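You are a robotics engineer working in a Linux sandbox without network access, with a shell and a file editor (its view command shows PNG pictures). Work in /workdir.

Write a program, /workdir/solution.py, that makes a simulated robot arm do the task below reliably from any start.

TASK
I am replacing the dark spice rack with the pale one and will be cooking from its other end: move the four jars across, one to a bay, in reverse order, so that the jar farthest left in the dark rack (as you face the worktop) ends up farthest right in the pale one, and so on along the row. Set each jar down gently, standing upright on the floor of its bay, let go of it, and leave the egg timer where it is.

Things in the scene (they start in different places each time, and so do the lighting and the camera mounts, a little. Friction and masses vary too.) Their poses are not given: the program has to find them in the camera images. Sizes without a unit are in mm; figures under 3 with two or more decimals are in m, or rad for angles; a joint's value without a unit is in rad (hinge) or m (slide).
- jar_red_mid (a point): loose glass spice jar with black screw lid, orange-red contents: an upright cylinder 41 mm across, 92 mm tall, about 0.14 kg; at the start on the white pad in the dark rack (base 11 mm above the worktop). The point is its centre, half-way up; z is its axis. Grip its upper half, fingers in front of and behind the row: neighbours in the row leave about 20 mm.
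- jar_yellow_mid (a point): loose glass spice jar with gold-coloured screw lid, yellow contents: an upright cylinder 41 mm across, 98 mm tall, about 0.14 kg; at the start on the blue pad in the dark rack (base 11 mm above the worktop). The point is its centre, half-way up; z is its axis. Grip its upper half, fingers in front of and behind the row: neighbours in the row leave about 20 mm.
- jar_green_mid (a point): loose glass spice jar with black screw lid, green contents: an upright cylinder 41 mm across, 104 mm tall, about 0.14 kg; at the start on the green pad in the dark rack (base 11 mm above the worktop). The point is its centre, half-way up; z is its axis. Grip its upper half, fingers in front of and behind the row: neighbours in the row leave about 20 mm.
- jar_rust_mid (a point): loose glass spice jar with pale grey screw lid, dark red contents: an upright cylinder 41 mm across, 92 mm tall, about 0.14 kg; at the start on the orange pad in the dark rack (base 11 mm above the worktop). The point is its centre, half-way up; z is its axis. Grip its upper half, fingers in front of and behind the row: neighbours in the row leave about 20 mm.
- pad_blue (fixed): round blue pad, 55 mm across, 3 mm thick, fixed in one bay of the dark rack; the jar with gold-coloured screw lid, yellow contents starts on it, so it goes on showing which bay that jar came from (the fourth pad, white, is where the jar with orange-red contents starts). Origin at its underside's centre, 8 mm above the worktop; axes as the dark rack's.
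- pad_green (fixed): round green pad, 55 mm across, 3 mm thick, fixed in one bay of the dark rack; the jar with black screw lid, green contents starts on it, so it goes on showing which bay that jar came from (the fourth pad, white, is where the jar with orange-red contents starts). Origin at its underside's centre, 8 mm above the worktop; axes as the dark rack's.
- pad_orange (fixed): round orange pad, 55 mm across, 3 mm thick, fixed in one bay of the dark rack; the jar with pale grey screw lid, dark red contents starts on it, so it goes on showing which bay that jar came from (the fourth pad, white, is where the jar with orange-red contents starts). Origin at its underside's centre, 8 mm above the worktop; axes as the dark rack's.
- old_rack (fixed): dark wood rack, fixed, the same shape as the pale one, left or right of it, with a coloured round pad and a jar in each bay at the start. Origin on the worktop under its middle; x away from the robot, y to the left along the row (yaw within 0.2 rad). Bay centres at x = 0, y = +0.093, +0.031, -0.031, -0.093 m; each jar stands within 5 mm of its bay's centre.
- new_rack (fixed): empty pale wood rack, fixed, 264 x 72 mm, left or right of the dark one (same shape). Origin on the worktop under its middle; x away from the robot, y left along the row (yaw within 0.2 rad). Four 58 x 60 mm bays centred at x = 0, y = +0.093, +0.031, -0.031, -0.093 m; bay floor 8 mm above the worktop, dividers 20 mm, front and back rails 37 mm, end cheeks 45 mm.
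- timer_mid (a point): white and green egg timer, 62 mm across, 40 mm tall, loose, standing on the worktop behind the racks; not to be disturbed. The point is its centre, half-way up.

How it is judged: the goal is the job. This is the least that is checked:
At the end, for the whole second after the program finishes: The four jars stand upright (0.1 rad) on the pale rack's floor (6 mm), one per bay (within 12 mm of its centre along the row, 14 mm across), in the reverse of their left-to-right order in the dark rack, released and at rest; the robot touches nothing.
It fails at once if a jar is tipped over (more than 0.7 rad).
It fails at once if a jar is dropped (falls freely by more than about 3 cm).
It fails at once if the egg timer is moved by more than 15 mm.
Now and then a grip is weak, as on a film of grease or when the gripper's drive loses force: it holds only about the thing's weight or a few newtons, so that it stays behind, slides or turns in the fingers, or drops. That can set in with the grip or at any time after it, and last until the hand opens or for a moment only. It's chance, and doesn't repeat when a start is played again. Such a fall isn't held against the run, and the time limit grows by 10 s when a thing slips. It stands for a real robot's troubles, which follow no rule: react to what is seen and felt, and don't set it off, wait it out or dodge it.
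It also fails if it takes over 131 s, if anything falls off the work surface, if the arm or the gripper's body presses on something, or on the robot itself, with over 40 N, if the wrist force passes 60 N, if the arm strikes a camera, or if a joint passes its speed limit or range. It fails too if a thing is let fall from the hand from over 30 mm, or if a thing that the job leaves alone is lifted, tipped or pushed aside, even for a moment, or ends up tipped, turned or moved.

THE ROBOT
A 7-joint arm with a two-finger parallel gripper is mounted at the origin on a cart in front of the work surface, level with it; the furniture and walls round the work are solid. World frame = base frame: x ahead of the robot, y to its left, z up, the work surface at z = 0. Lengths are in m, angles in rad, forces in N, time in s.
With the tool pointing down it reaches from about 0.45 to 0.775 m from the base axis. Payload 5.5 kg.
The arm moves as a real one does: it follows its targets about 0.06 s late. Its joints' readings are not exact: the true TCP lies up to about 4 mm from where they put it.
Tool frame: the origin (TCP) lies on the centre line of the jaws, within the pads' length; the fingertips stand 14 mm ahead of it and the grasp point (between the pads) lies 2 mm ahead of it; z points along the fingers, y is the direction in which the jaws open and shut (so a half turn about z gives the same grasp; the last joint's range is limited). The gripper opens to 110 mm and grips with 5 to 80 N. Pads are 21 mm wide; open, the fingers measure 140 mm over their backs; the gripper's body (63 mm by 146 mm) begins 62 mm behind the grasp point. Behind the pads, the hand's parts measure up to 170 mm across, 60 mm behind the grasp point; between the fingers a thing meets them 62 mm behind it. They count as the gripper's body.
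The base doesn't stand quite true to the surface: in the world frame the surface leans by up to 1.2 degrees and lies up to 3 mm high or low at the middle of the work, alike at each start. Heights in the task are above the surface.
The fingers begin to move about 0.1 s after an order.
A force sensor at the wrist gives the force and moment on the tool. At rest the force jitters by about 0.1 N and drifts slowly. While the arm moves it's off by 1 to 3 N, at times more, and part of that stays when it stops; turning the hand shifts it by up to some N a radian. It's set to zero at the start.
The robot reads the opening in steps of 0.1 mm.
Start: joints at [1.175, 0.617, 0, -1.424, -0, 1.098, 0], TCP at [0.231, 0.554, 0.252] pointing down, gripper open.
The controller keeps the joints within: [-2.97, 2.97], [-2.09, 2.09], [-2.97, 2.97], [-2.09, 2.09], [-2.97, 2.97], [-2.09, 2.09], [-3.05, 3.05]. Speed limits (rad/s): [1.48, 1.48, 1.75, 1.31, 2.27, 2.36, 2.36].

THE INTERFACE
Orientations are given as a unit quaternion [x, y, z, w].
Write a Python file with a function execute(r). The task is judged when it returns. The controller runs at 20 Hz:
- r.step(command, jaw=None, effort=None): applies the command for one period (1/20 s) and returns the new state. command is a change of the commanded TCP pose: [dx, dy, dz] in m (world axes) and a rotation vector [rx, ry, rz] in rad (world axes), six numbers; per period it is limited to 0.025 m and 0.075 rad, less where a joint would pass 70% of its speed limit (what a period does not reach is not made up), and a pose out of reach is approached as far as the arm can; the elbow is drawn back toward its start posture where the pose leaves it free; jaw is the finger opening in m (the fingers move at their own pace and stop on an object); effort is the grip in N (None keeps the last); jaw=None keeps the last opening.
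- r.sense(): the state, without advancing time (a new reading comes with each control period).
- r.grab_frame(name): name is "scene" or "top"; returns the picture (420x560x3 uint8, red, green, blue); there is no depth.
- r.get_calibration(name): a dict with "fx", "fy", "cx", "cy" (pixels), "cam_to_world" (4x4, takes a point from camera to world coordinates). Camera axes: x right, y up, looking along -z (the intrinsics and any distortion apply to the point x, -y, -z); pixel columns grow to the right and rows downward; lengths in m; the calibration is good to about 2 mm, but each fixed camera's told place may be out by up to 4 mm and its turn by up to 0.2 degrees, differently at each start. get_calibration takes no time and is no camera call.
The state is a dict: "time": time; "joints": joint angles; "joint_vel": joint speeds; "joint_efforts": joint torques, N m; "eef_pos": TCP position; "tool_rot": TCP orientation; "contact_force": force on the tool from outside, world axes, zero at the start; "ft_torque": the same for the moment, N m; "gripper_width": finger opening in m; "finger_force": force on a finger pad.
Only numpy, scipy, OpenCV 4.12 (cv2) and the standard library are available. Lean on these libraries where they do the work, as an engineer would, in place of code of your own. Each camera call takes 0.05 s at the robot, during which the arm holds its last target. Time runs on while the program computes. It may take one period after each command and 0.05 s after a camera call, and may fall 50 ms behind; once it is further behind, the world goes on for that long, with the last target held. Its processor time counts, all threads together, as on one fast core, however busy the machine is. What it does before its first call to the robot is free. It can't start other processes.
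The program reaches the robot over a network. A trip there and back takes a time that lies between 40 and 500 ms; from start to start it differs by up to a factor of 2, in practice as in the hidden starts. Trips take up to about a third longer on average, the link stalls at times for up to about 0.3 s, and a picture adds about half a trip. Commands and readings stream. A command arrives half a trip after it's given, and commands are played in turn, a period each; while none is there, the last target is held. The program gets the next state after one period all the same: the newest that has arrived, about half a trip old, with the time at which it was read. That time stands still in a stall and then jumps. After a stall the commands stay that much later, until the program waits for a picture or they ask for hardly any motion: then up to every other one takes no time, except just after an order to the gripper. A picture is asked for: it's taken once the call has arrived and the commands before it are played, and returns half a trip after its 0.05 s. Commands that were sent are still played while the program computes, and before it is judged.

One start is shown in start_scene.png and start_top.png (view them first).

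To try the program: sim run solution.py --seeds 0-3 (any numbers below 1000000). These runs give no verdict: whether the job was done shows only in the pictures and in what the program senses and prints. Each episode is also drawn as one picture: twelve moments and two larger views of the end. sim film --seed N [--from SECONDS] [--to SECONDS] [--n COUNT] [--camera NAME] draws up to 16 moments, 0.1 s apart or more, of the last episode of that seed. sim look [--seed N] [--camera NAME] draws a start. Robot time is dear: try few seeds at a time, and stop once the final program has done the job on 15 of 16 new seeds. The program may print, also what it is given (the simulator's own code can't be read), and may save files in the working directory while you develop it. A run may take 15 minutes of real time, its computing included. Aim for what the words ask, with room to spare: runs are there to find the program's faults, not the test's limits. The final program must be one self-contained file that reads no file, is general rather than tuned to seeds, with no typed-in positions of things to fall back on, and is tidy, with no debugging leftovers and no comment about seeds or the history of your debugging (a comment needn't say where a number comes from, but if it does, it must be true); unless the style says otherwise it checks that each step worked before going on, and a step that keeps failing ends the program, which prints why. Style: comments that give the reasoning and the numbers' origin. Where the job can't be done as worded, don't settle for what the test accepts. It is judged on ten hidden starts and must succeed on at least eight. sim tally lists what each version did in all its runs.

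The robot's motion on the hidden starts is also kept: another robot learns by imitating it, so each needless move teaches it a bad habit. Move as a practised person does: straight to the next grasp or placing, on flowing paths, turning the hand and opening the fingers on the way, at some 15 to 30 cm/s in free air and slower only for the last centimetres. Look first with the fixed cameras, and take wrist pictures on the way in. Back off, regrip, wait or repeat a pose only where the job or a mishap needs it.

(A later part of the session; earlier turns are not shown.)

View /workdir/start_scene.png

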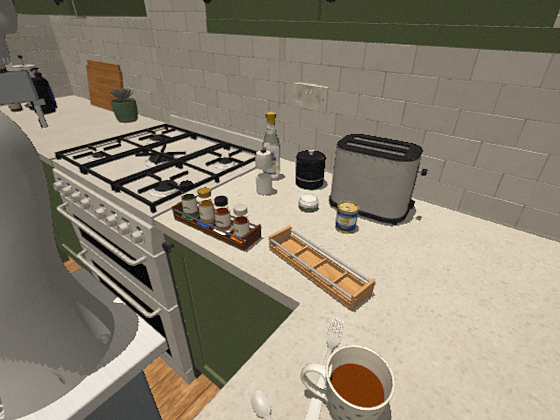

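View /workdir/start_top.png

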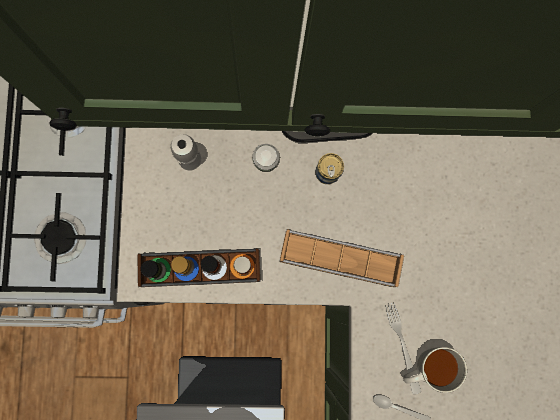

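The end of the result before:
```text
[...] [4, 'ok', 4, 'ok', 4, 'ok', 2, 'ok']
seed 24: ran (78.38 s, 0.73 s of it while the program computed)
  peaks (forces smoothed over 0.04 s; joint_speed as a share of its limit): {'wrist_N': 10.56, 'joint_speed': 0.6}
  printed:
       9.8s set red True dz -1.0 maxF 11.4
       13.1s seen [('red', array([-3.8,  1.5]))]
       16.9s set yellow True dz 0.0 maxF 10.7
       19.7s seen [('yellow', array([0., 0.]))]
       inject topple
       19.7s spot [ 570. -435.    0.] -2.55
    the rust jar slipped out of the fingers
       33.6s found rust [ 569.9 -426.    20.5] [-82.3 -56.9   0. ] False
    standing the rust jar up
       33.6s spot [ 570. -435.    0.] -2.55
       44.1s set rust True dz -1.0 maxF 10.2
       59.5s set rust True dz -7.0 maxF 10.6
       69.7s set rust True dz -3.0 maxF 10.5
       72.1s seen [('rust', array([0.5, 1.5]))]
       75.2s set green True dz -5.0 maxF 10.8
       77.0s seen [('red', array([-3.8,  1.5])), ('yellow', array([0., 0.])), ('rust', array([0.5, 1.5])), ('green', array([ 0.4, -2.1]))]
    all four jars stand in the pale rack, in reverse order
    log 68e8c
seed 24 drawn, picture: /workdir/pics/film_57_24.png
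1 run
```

```bash
cd /workdir && python3 - <<'EOF'
import ast,re
src=open('solution.py').read(); t=ast.parse(src)
names=set()
for n in ast.walk(t):
    if isinstance(n,(ast.FunctionDef,ast.ClassDef)): names.add(n.name)
    if isinstance(n,ast.Name) and isinstance(n.ctx,ast.Store): names.add(n.id)
    if isinstance(n,ast.Attribute) and isinstance(n.ctx,ast.Store): names.add(n.attr)
    if isinstance(n,ast.alias): names.add((n.asname or n.name))
    if isinstance(n,ast.arg): names.add(n.arg)
print([x for x in names if len(re.findall(r'\b'+x+r'\b',src))<2])
print(re.findall(r'(?i).*(?:seed|debug|todo|open\().*',src)); print(len(src.splitlines()))
EOF
sed -n '/def grip_fallen/,$p' solution.py; md5sum solution.py
```

```bash
cd /workdir && sim run solution.py --seeds 100-103 2>&1 | tail -40
```

```text
['execute']
[]
961
    def grip_fallen(self, jar):
        """Grip a fallen jar from straight above, at a point of it where the hand has room."""
        arm, scene = self.arm, self.scene
        heading = np.arctan2(jar.axis[1], jar.axis[0]) + np.pi / 2
        points = jar.base + np.outer(jar.height / 2 + np.array([0, 0.012, -0.012, 0.025, -0.025]), jar.axis)
        on_rails = scene.rack_under(points[0], 0.01) is not None
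        everything, tall = scene.obstacles(jar)

        def gap(things, half_size):
            offsets = (things.data - points[:, None, :2]) @ turn(heading)[:2, :2]
            return (np.abs(offsets) - half_size).max(-1).min(-1)

        # The hand's body (170 by 63 mm) comes down lower than standing jars, the open fingers
        # (100 by 21 mm) lower than a rack. So low, the hand can go 90 mm past ROOM_AHEAD.
        room = np.min([gap(tall, (0.085, 0.032)), gap(tall if on_rails else everything, (0.05, 0.011)),
                       ROOM_AHEAD + 0.09 - points[:, 0]], 0).clip(max=0.02)
        if room.max() < 0.005:
            raise Failure(f"the {jar.name} jar lies where the hand has no room to take it")
        # On a rack the rails stop the fingertips about level with the jar's axis: take its raised
        # end, and creep down to it, so slowly that the stiff arm presses with under 30 N.
        target = points[np.where(room < 0.005, -1, room + on_rails * points[:, 2]).argmax()] + 0.004 * UP
        clear = at_height(target, max(target[2], on_rails * (RACK_TOP + FINGERTIP + 0.005)))
        if arm.travel(clear, (arm.jaw_yaw(heading, clear), 0), stop=arm.blocked):
            if clear[2] > target[2]:
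                arm.settle()
                if arm.feel_down(target[2], 0.003):
                    arm.step(arm.pos + 0.0015 * UP)
            arm.start_closing()
            if arm.gripped():
                return True
        return self.let_go(jar)


def execute(r):
    try:
        Job(r).run()
        print("all four jars stand in the pale rack, in reverse order")
    except Failure as reason:
        print(f"stopped: {reason}")
98b96cd42be4c43c6f73678da2b4ec4e  solution.py
```

```text
seed 100: ran (30.75 s, 0.33 s of it while the program computed)
  peaks (forces smoothed over 0.04 s; joint_speed as a share of its limit): {'wrist_N': 10.65, 'joint_speed': 0.44}
  printed:
    all four jars stand in the pale rack, in reverse order
seed 101: ran (30.17 s, 0.31 s of it while the program computed)
  peaks (forces smoothed over 0.04 s; joint_speed as a share of its limit): {'wrist_N': 9.29, 'joint_speed': 0.4}
  printed:
    all four jars stand in the pale rack, in reverse order
seed 102: ran (31.04 s, 0.31 s of it while the program computed)
  peaks (forces smoothed over 0.04 s; joint_speed as a share of its limit): {'wrist_N': 10.74, 'joint_speed': 0.44}
  printed:
    all four jars stand in the pale rack, in reverse order
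seed 103: ran (33.05 s, 0.28 s of it while the program computed)
  peaks (forces smoothed over 0.04 s; joint_speed as a share of its limit): {'wrist_N': 9.59, 'joint_speed': 0.45}
  printed:
    all four jars stand in the pale rack, in reverse order
seed 100 drawn, picture: /workdir/pics/film_61_100.png
seed 101 drawn, picture: /workdir/pics/film_61_101.png
seed 102 drawn, picture: /workdir/pics/film_61_102.png
seed 103 drawn, picture: /workdir/pics/film_61_103.png
4 run
```

```bash
cd /workdir && cat > dev/ends.py <<'EOF'
import sys,glob,cv2,numpy as np,os
rows=[]
for s in sys.argv[1:]:
    f=max(glob.glob('pics/film_*_%s.png'%s),key=os.path.getmtime); im=cv2.imread(f)
    start=cv2.resize(im[75:185,70:220],(450,330),interpolation=cv2.INTER_CUBIC)
    top=cv2.resize(im[820:1040,130:470],(510,330),interpolation=cv2.INTER_CUBIC)
    end=cv2.resize(im[825:1045,740:1040],(450,330),interpolation=cv2.INTER_CUBIC)
    r=np.hstack([start,end,top]); cv2.putText(r,s,(5,25),0,.9,(0,255,255),2); rows.append(r)
cv2.imwrite('pics/e.png',np.vstack(rows))
EOF
python3 dev/ends.py 100 101 102 103
```

View /workdir/pics/e.png

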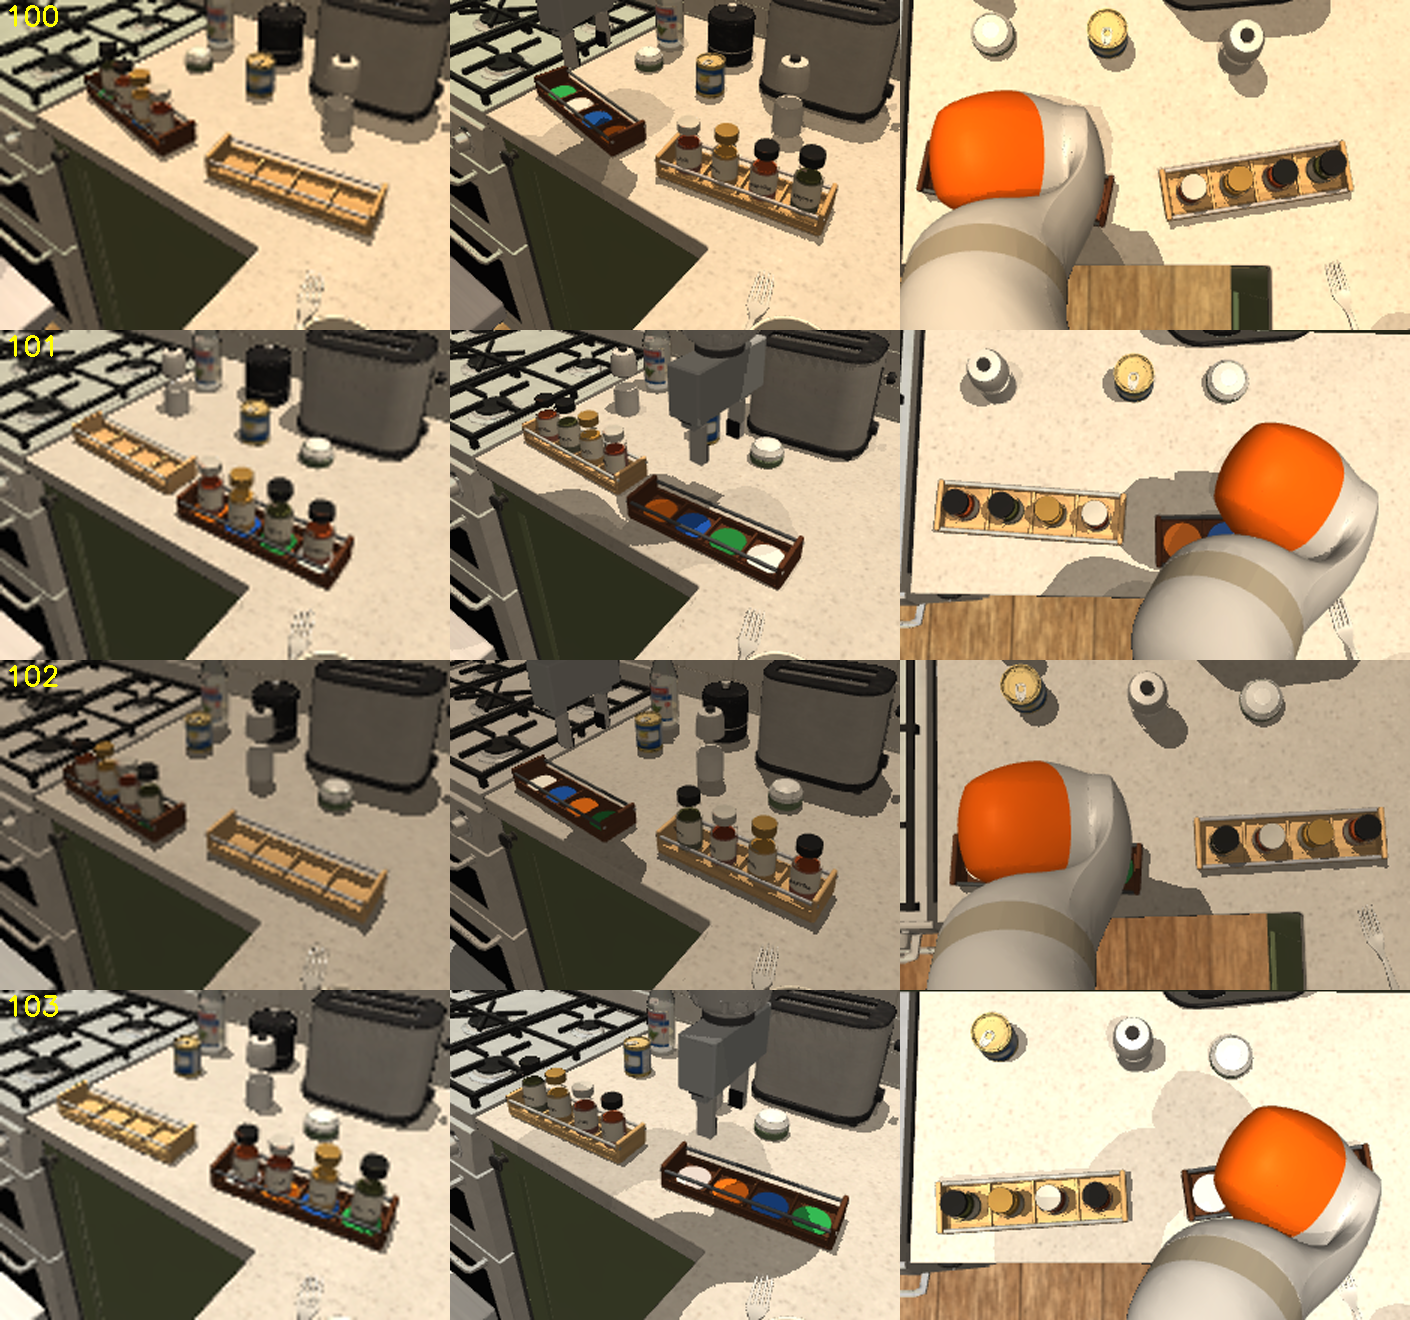

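```bash
cd /workdir && sim run solution.py --seeds 104-107 2>&1 | grep -v drawn; python3 dev/ends.py 104 105 106 107
```

View /workdir/pics/e.png

```text
seed 104: ran (32.51 s, 0.24 s of it while the program computed)
  peaks (forces smoothed over 0.04 s; joint_speed as a share of its limit): {'wrist_N': 9.69, 'joint_speed': 0.44}
  printed:
    weak grip on the green jar: putting it back to take it afresh
    all four jars stand in the pale rack, in reverse order
seed 105: ran (31.46 s, 0.27 s of it while the program computed)
  peaks (forces smoothed over 0.04 s; joint_speed as a share of its limit): {'wrist_N': 10.41, 'joint_speed': 0.45}
  printed:
    all four jars stand in the pale rack, in reverse order
seed 106: ran (32.55 s, 0.19 s of it while the program computed)
  peaks (forces smoothed over 0.04 s; joint_speed as a share of its limit): {'wrist_N': 10.02, 'joint_speed': 0.42}
  printed:
    all four jars stand in the pale rack, in reverse order
seed 107: ran (32.81 s, 0.28 s of it while the program computed)
  peaks (forces smoothed over 0.04 s; joint_speed as a share of its limit): {'wrist_N': 10.93, 'joint_speed': 0.45}
  printed:
    all four jars stand in the pale rack, in reverse order
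4 run
```

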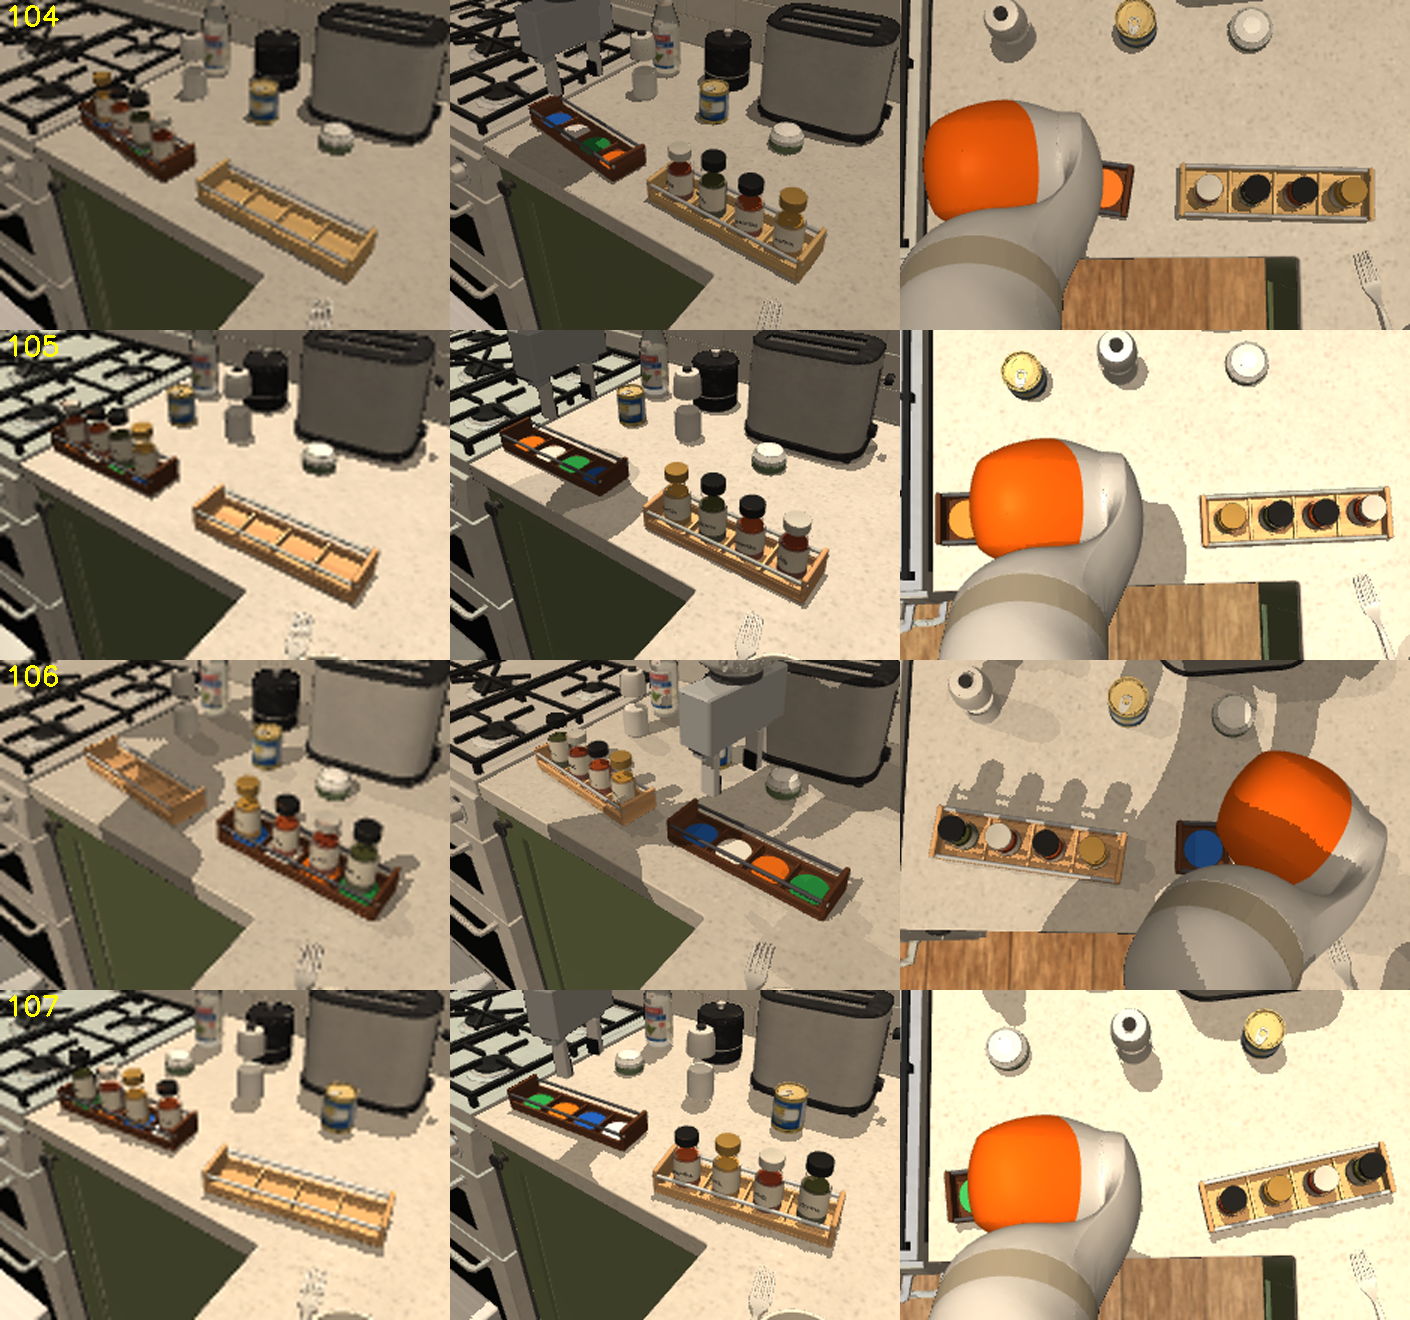

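```bash
cd /workdir && sim run solution.py --seeds 108-111 2>&1 | grep -v drawn; python3 dev/ends.py 108 109 110 111
```

View /workdir/pics/e.png

```text
seed 108: ran (33.04 s, 0.28 s of it while the program computed)
  peaks (forces smoothed over 0.04 s; joint_speed as a share of its limit): {'wrist_N': 10.45, 'joint_speed': 0.47}
  printed:
    weak grip on the yellow jar: putting it back to take it afresh
    all four jars stand in the pale rack, in reverse order
seed 109: ran (33.19 s, 0.29 s of it while the program computed)
  peaks (forces smoothed over 0.04 s; joint_speed as a share of its limit): {'wrist_N': 9.06, 'joint_speed': 0.42}
  printed:
    all four jars stand in the pale rack, in reverse order
seed 110: ran (32.94 s, 0.29 s of it while the program computed)
  peaks (forces smoothed over 0.04 s; joint_speed as a share of its limit): {'wrist_N': 11.27, 'joint_speed': 0.4}
  printed:
    all four jars stand in the pale rack, in reverse order
seed 111: ran (30.48 s, 0.27 s of it while the program computed)
  peaks (forces smoothed over 0.04 s; joint_speed as a share of its limit): {'wrist_N': 9.56, 'joint_speed': 0.5}
  printed:
    all four jars stand in the pale rack, in reverse order
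4 run
```

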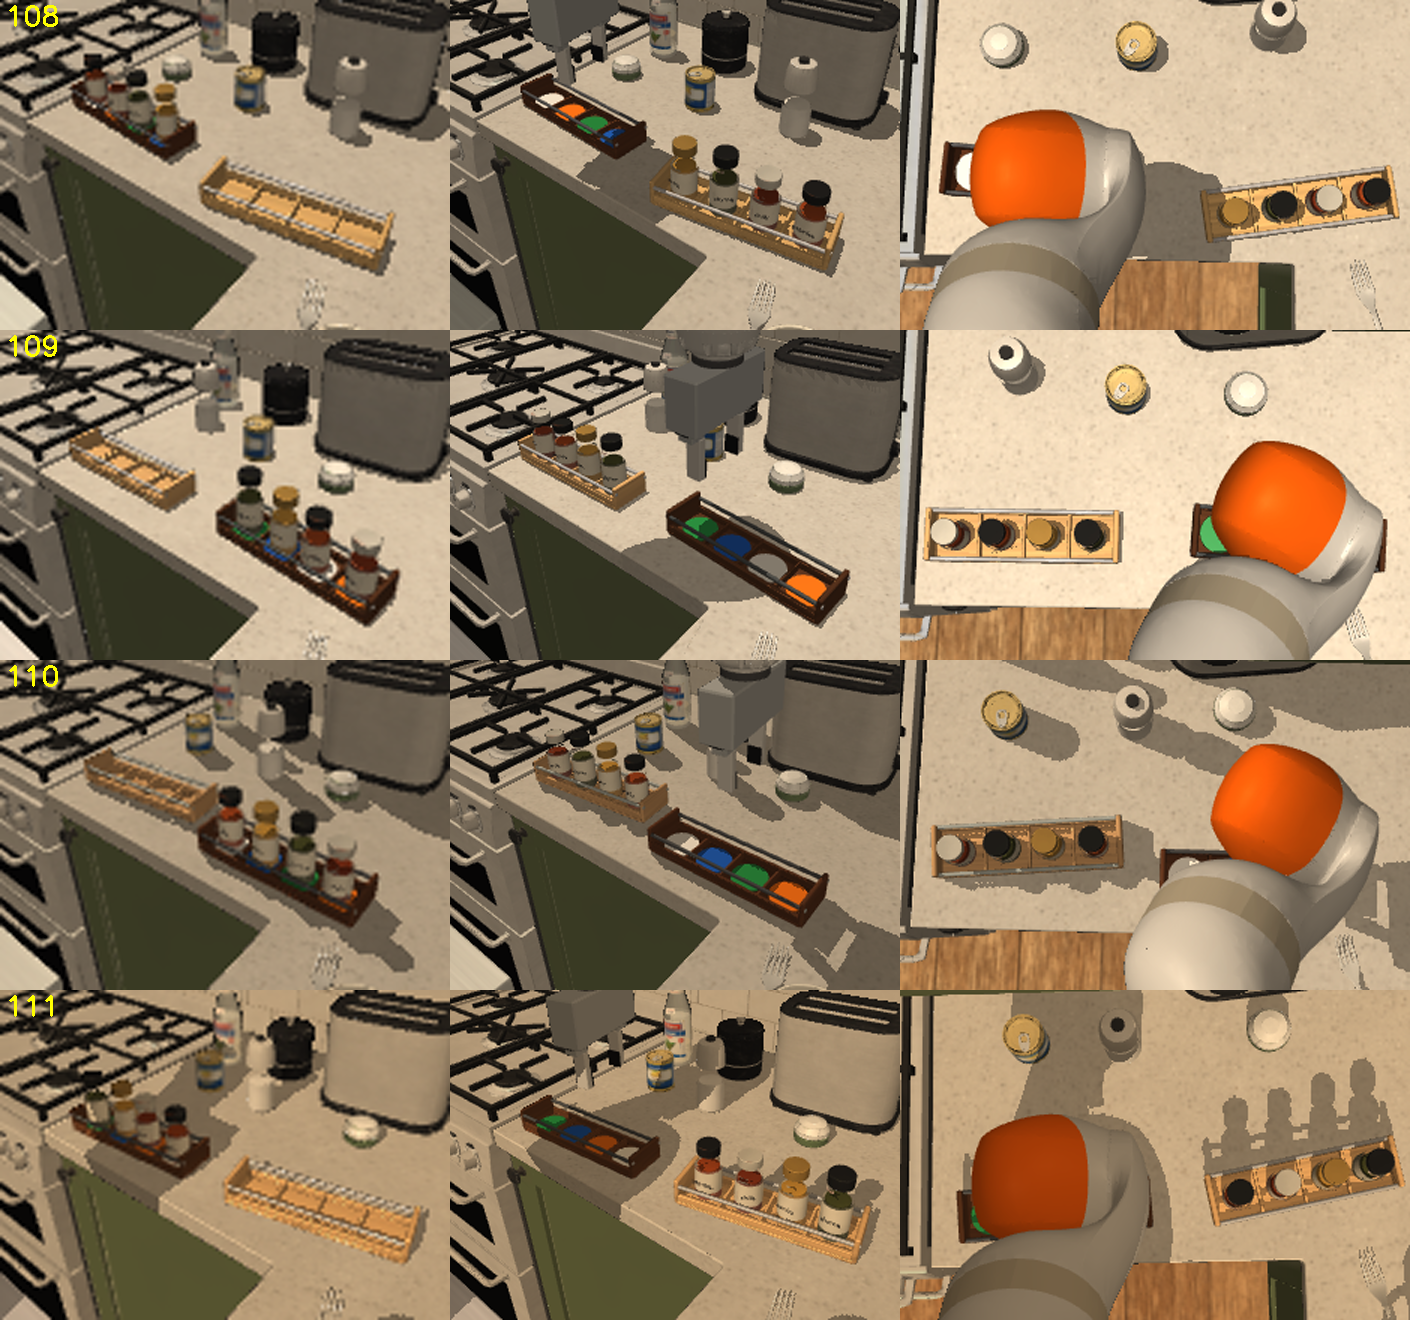

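```bash
cd /workdir && sim run solution.py --seeds 112-115 2>&1 | grep -v drawn; python3 dev/ends.py 112 113 114 115; sim tally | tail -8; md5sum solution.py
```

View /workdir/pics/e.png

```text
seed 112: ran (30.77 s, 0.28 s of it while the program computed)
  peaks (forces smoothed over 0.04 s; joint_speed as a share of its limit): {'wrist_N': 10.56, 'joint_speed': 0.41}
  printed:
    all four jars stand in the pale rack, in reverse order
seed 113: ran (29.93 s, 0.28 s of it while the program computed)
  peaks (forces smoothed over 0.04 s; joint_speed as a share of its limit): {'wrist_N': 10.56, 'joint_speed': 0.46}
  printed:
    all four jars stand in the pale rack, in reverse order
seed 114: ran (31.65 s, 0.27 s of it while the program computed)
  peaks (forces smoothed over 0.04 s; joint_speed as a share of its limit): {'wrist_N': 10.67, 'joint_speed': 0.41}
  printed:
    all four jars stand in the pale rack, in reverse order
seed 115: ran (33.03 s, 0.3 s of it while the program computed)
  peaks (forces smoothed over 0.04 s; joint_speed as a share of its limit): {'wrist_N': 10.31, 'joint_speed': 0.44}
  printed:
    all four jars stand in the pale rack, in reverse order
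4 run
version 11, dev/runf.py: 2 runs, on seeds 17-18; peak wrist force 63 N, highest fall 3 mm, largest shift of a thing to be left alone 0 mm
version 12, dev/runf.py: 2 runs, on seeds 17-18; peak wrist force 61 N, highest fall 6 mm, largest shift of a thing to be left alone 0 mm
version 13, dev/runf.py: 2 runs, on seeds 18-19; peak wrist force 52 N, highest fall 0 mm, largest shift of a thing to be left alone 0 mm
version 14, dev/runf.py: 3 runs, on seeds 11-12,19; peak wrist force 46 N, highest fall 659 mm, largest shift of a thing to be left alone 0 mm
version 15, dev/run.py: 4 runs, on seeds 20-23; peak wrist force 10 N, highest fall 0 mm, largest shift of a thing to be left alone 0 mm
version 16, dev/runf.py: 1 runs, on seeds 24; peak wrist force 77 N, highest fall 0 mm, largest shift of a thing to be left alone 0 mm
version 17, dev/runf.py: 1 runs, on seeds 24; peak wrist force 11 N, highest fall 0 mm, largest shift of a thing to be left alone 0 mm
version 18, solution.py as it stands: 16 runs, on seeds 100-115; peak wrist force 11 N, highest fall 0 mm, largest shift of a thing to be left alone 0 mm
98b96cd42be4c43c6f73678da2b4ec4e  solution.py
```

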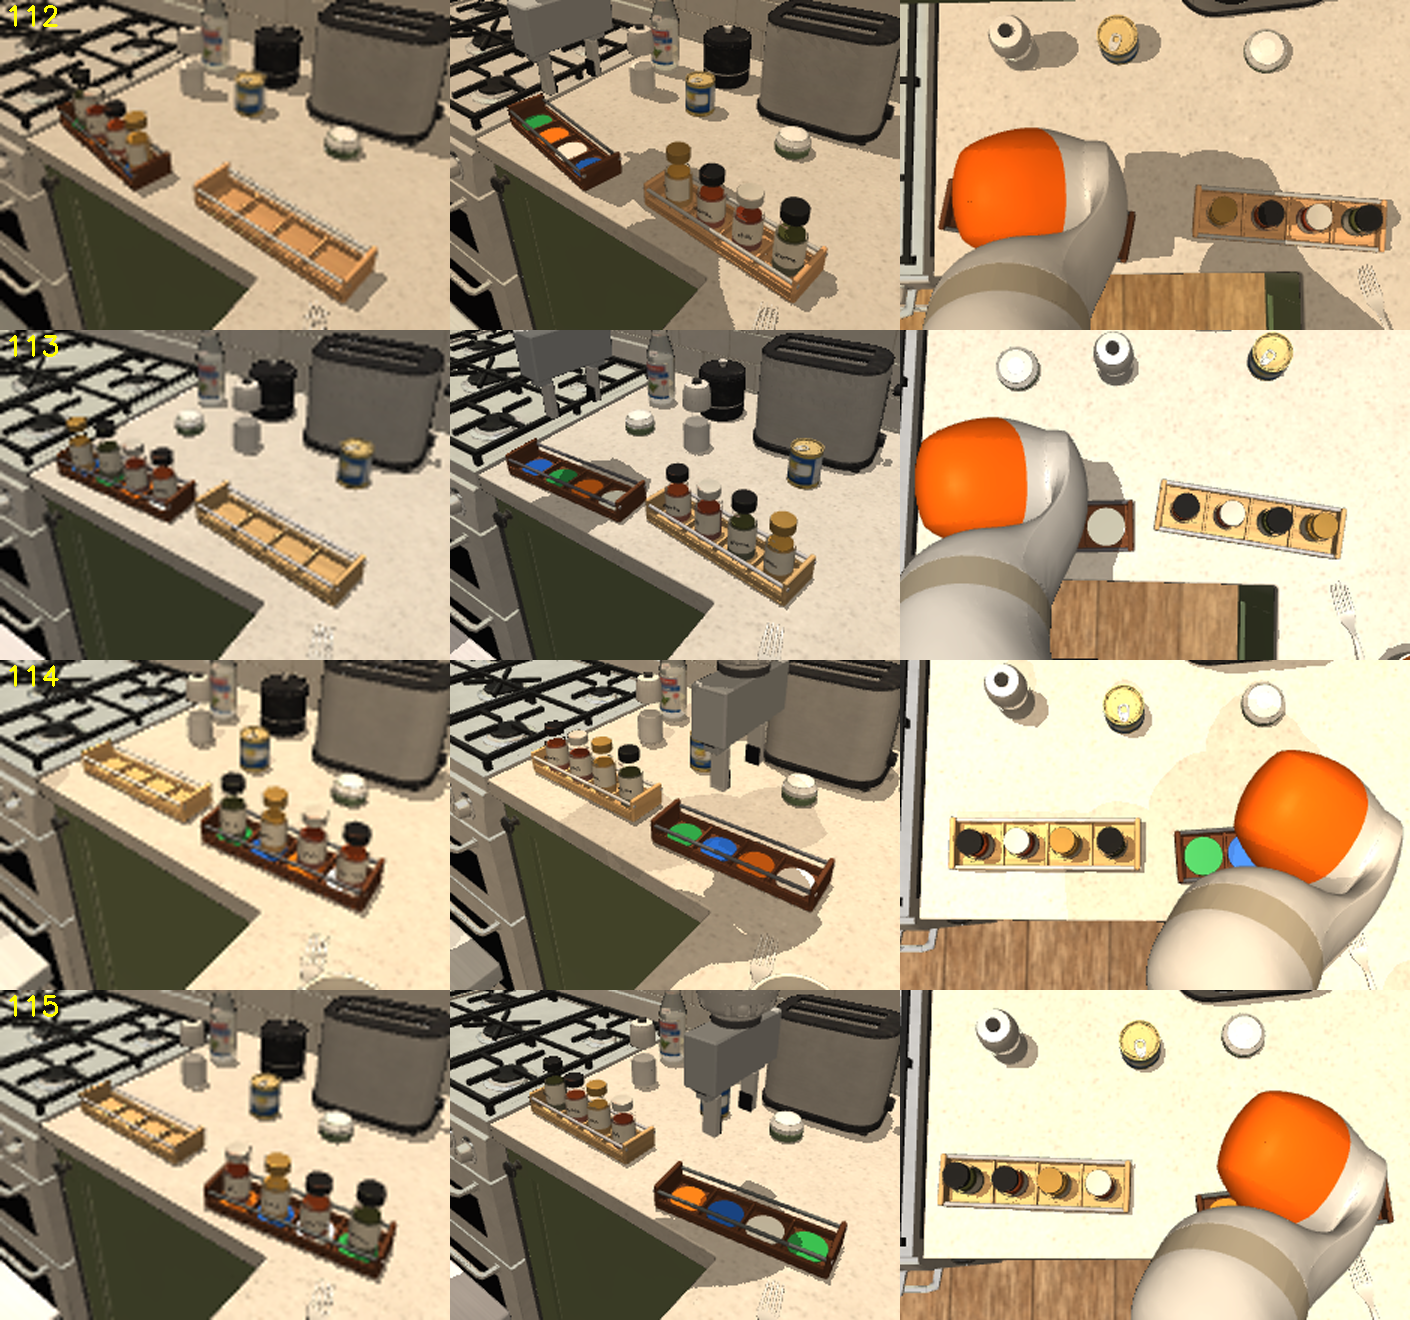

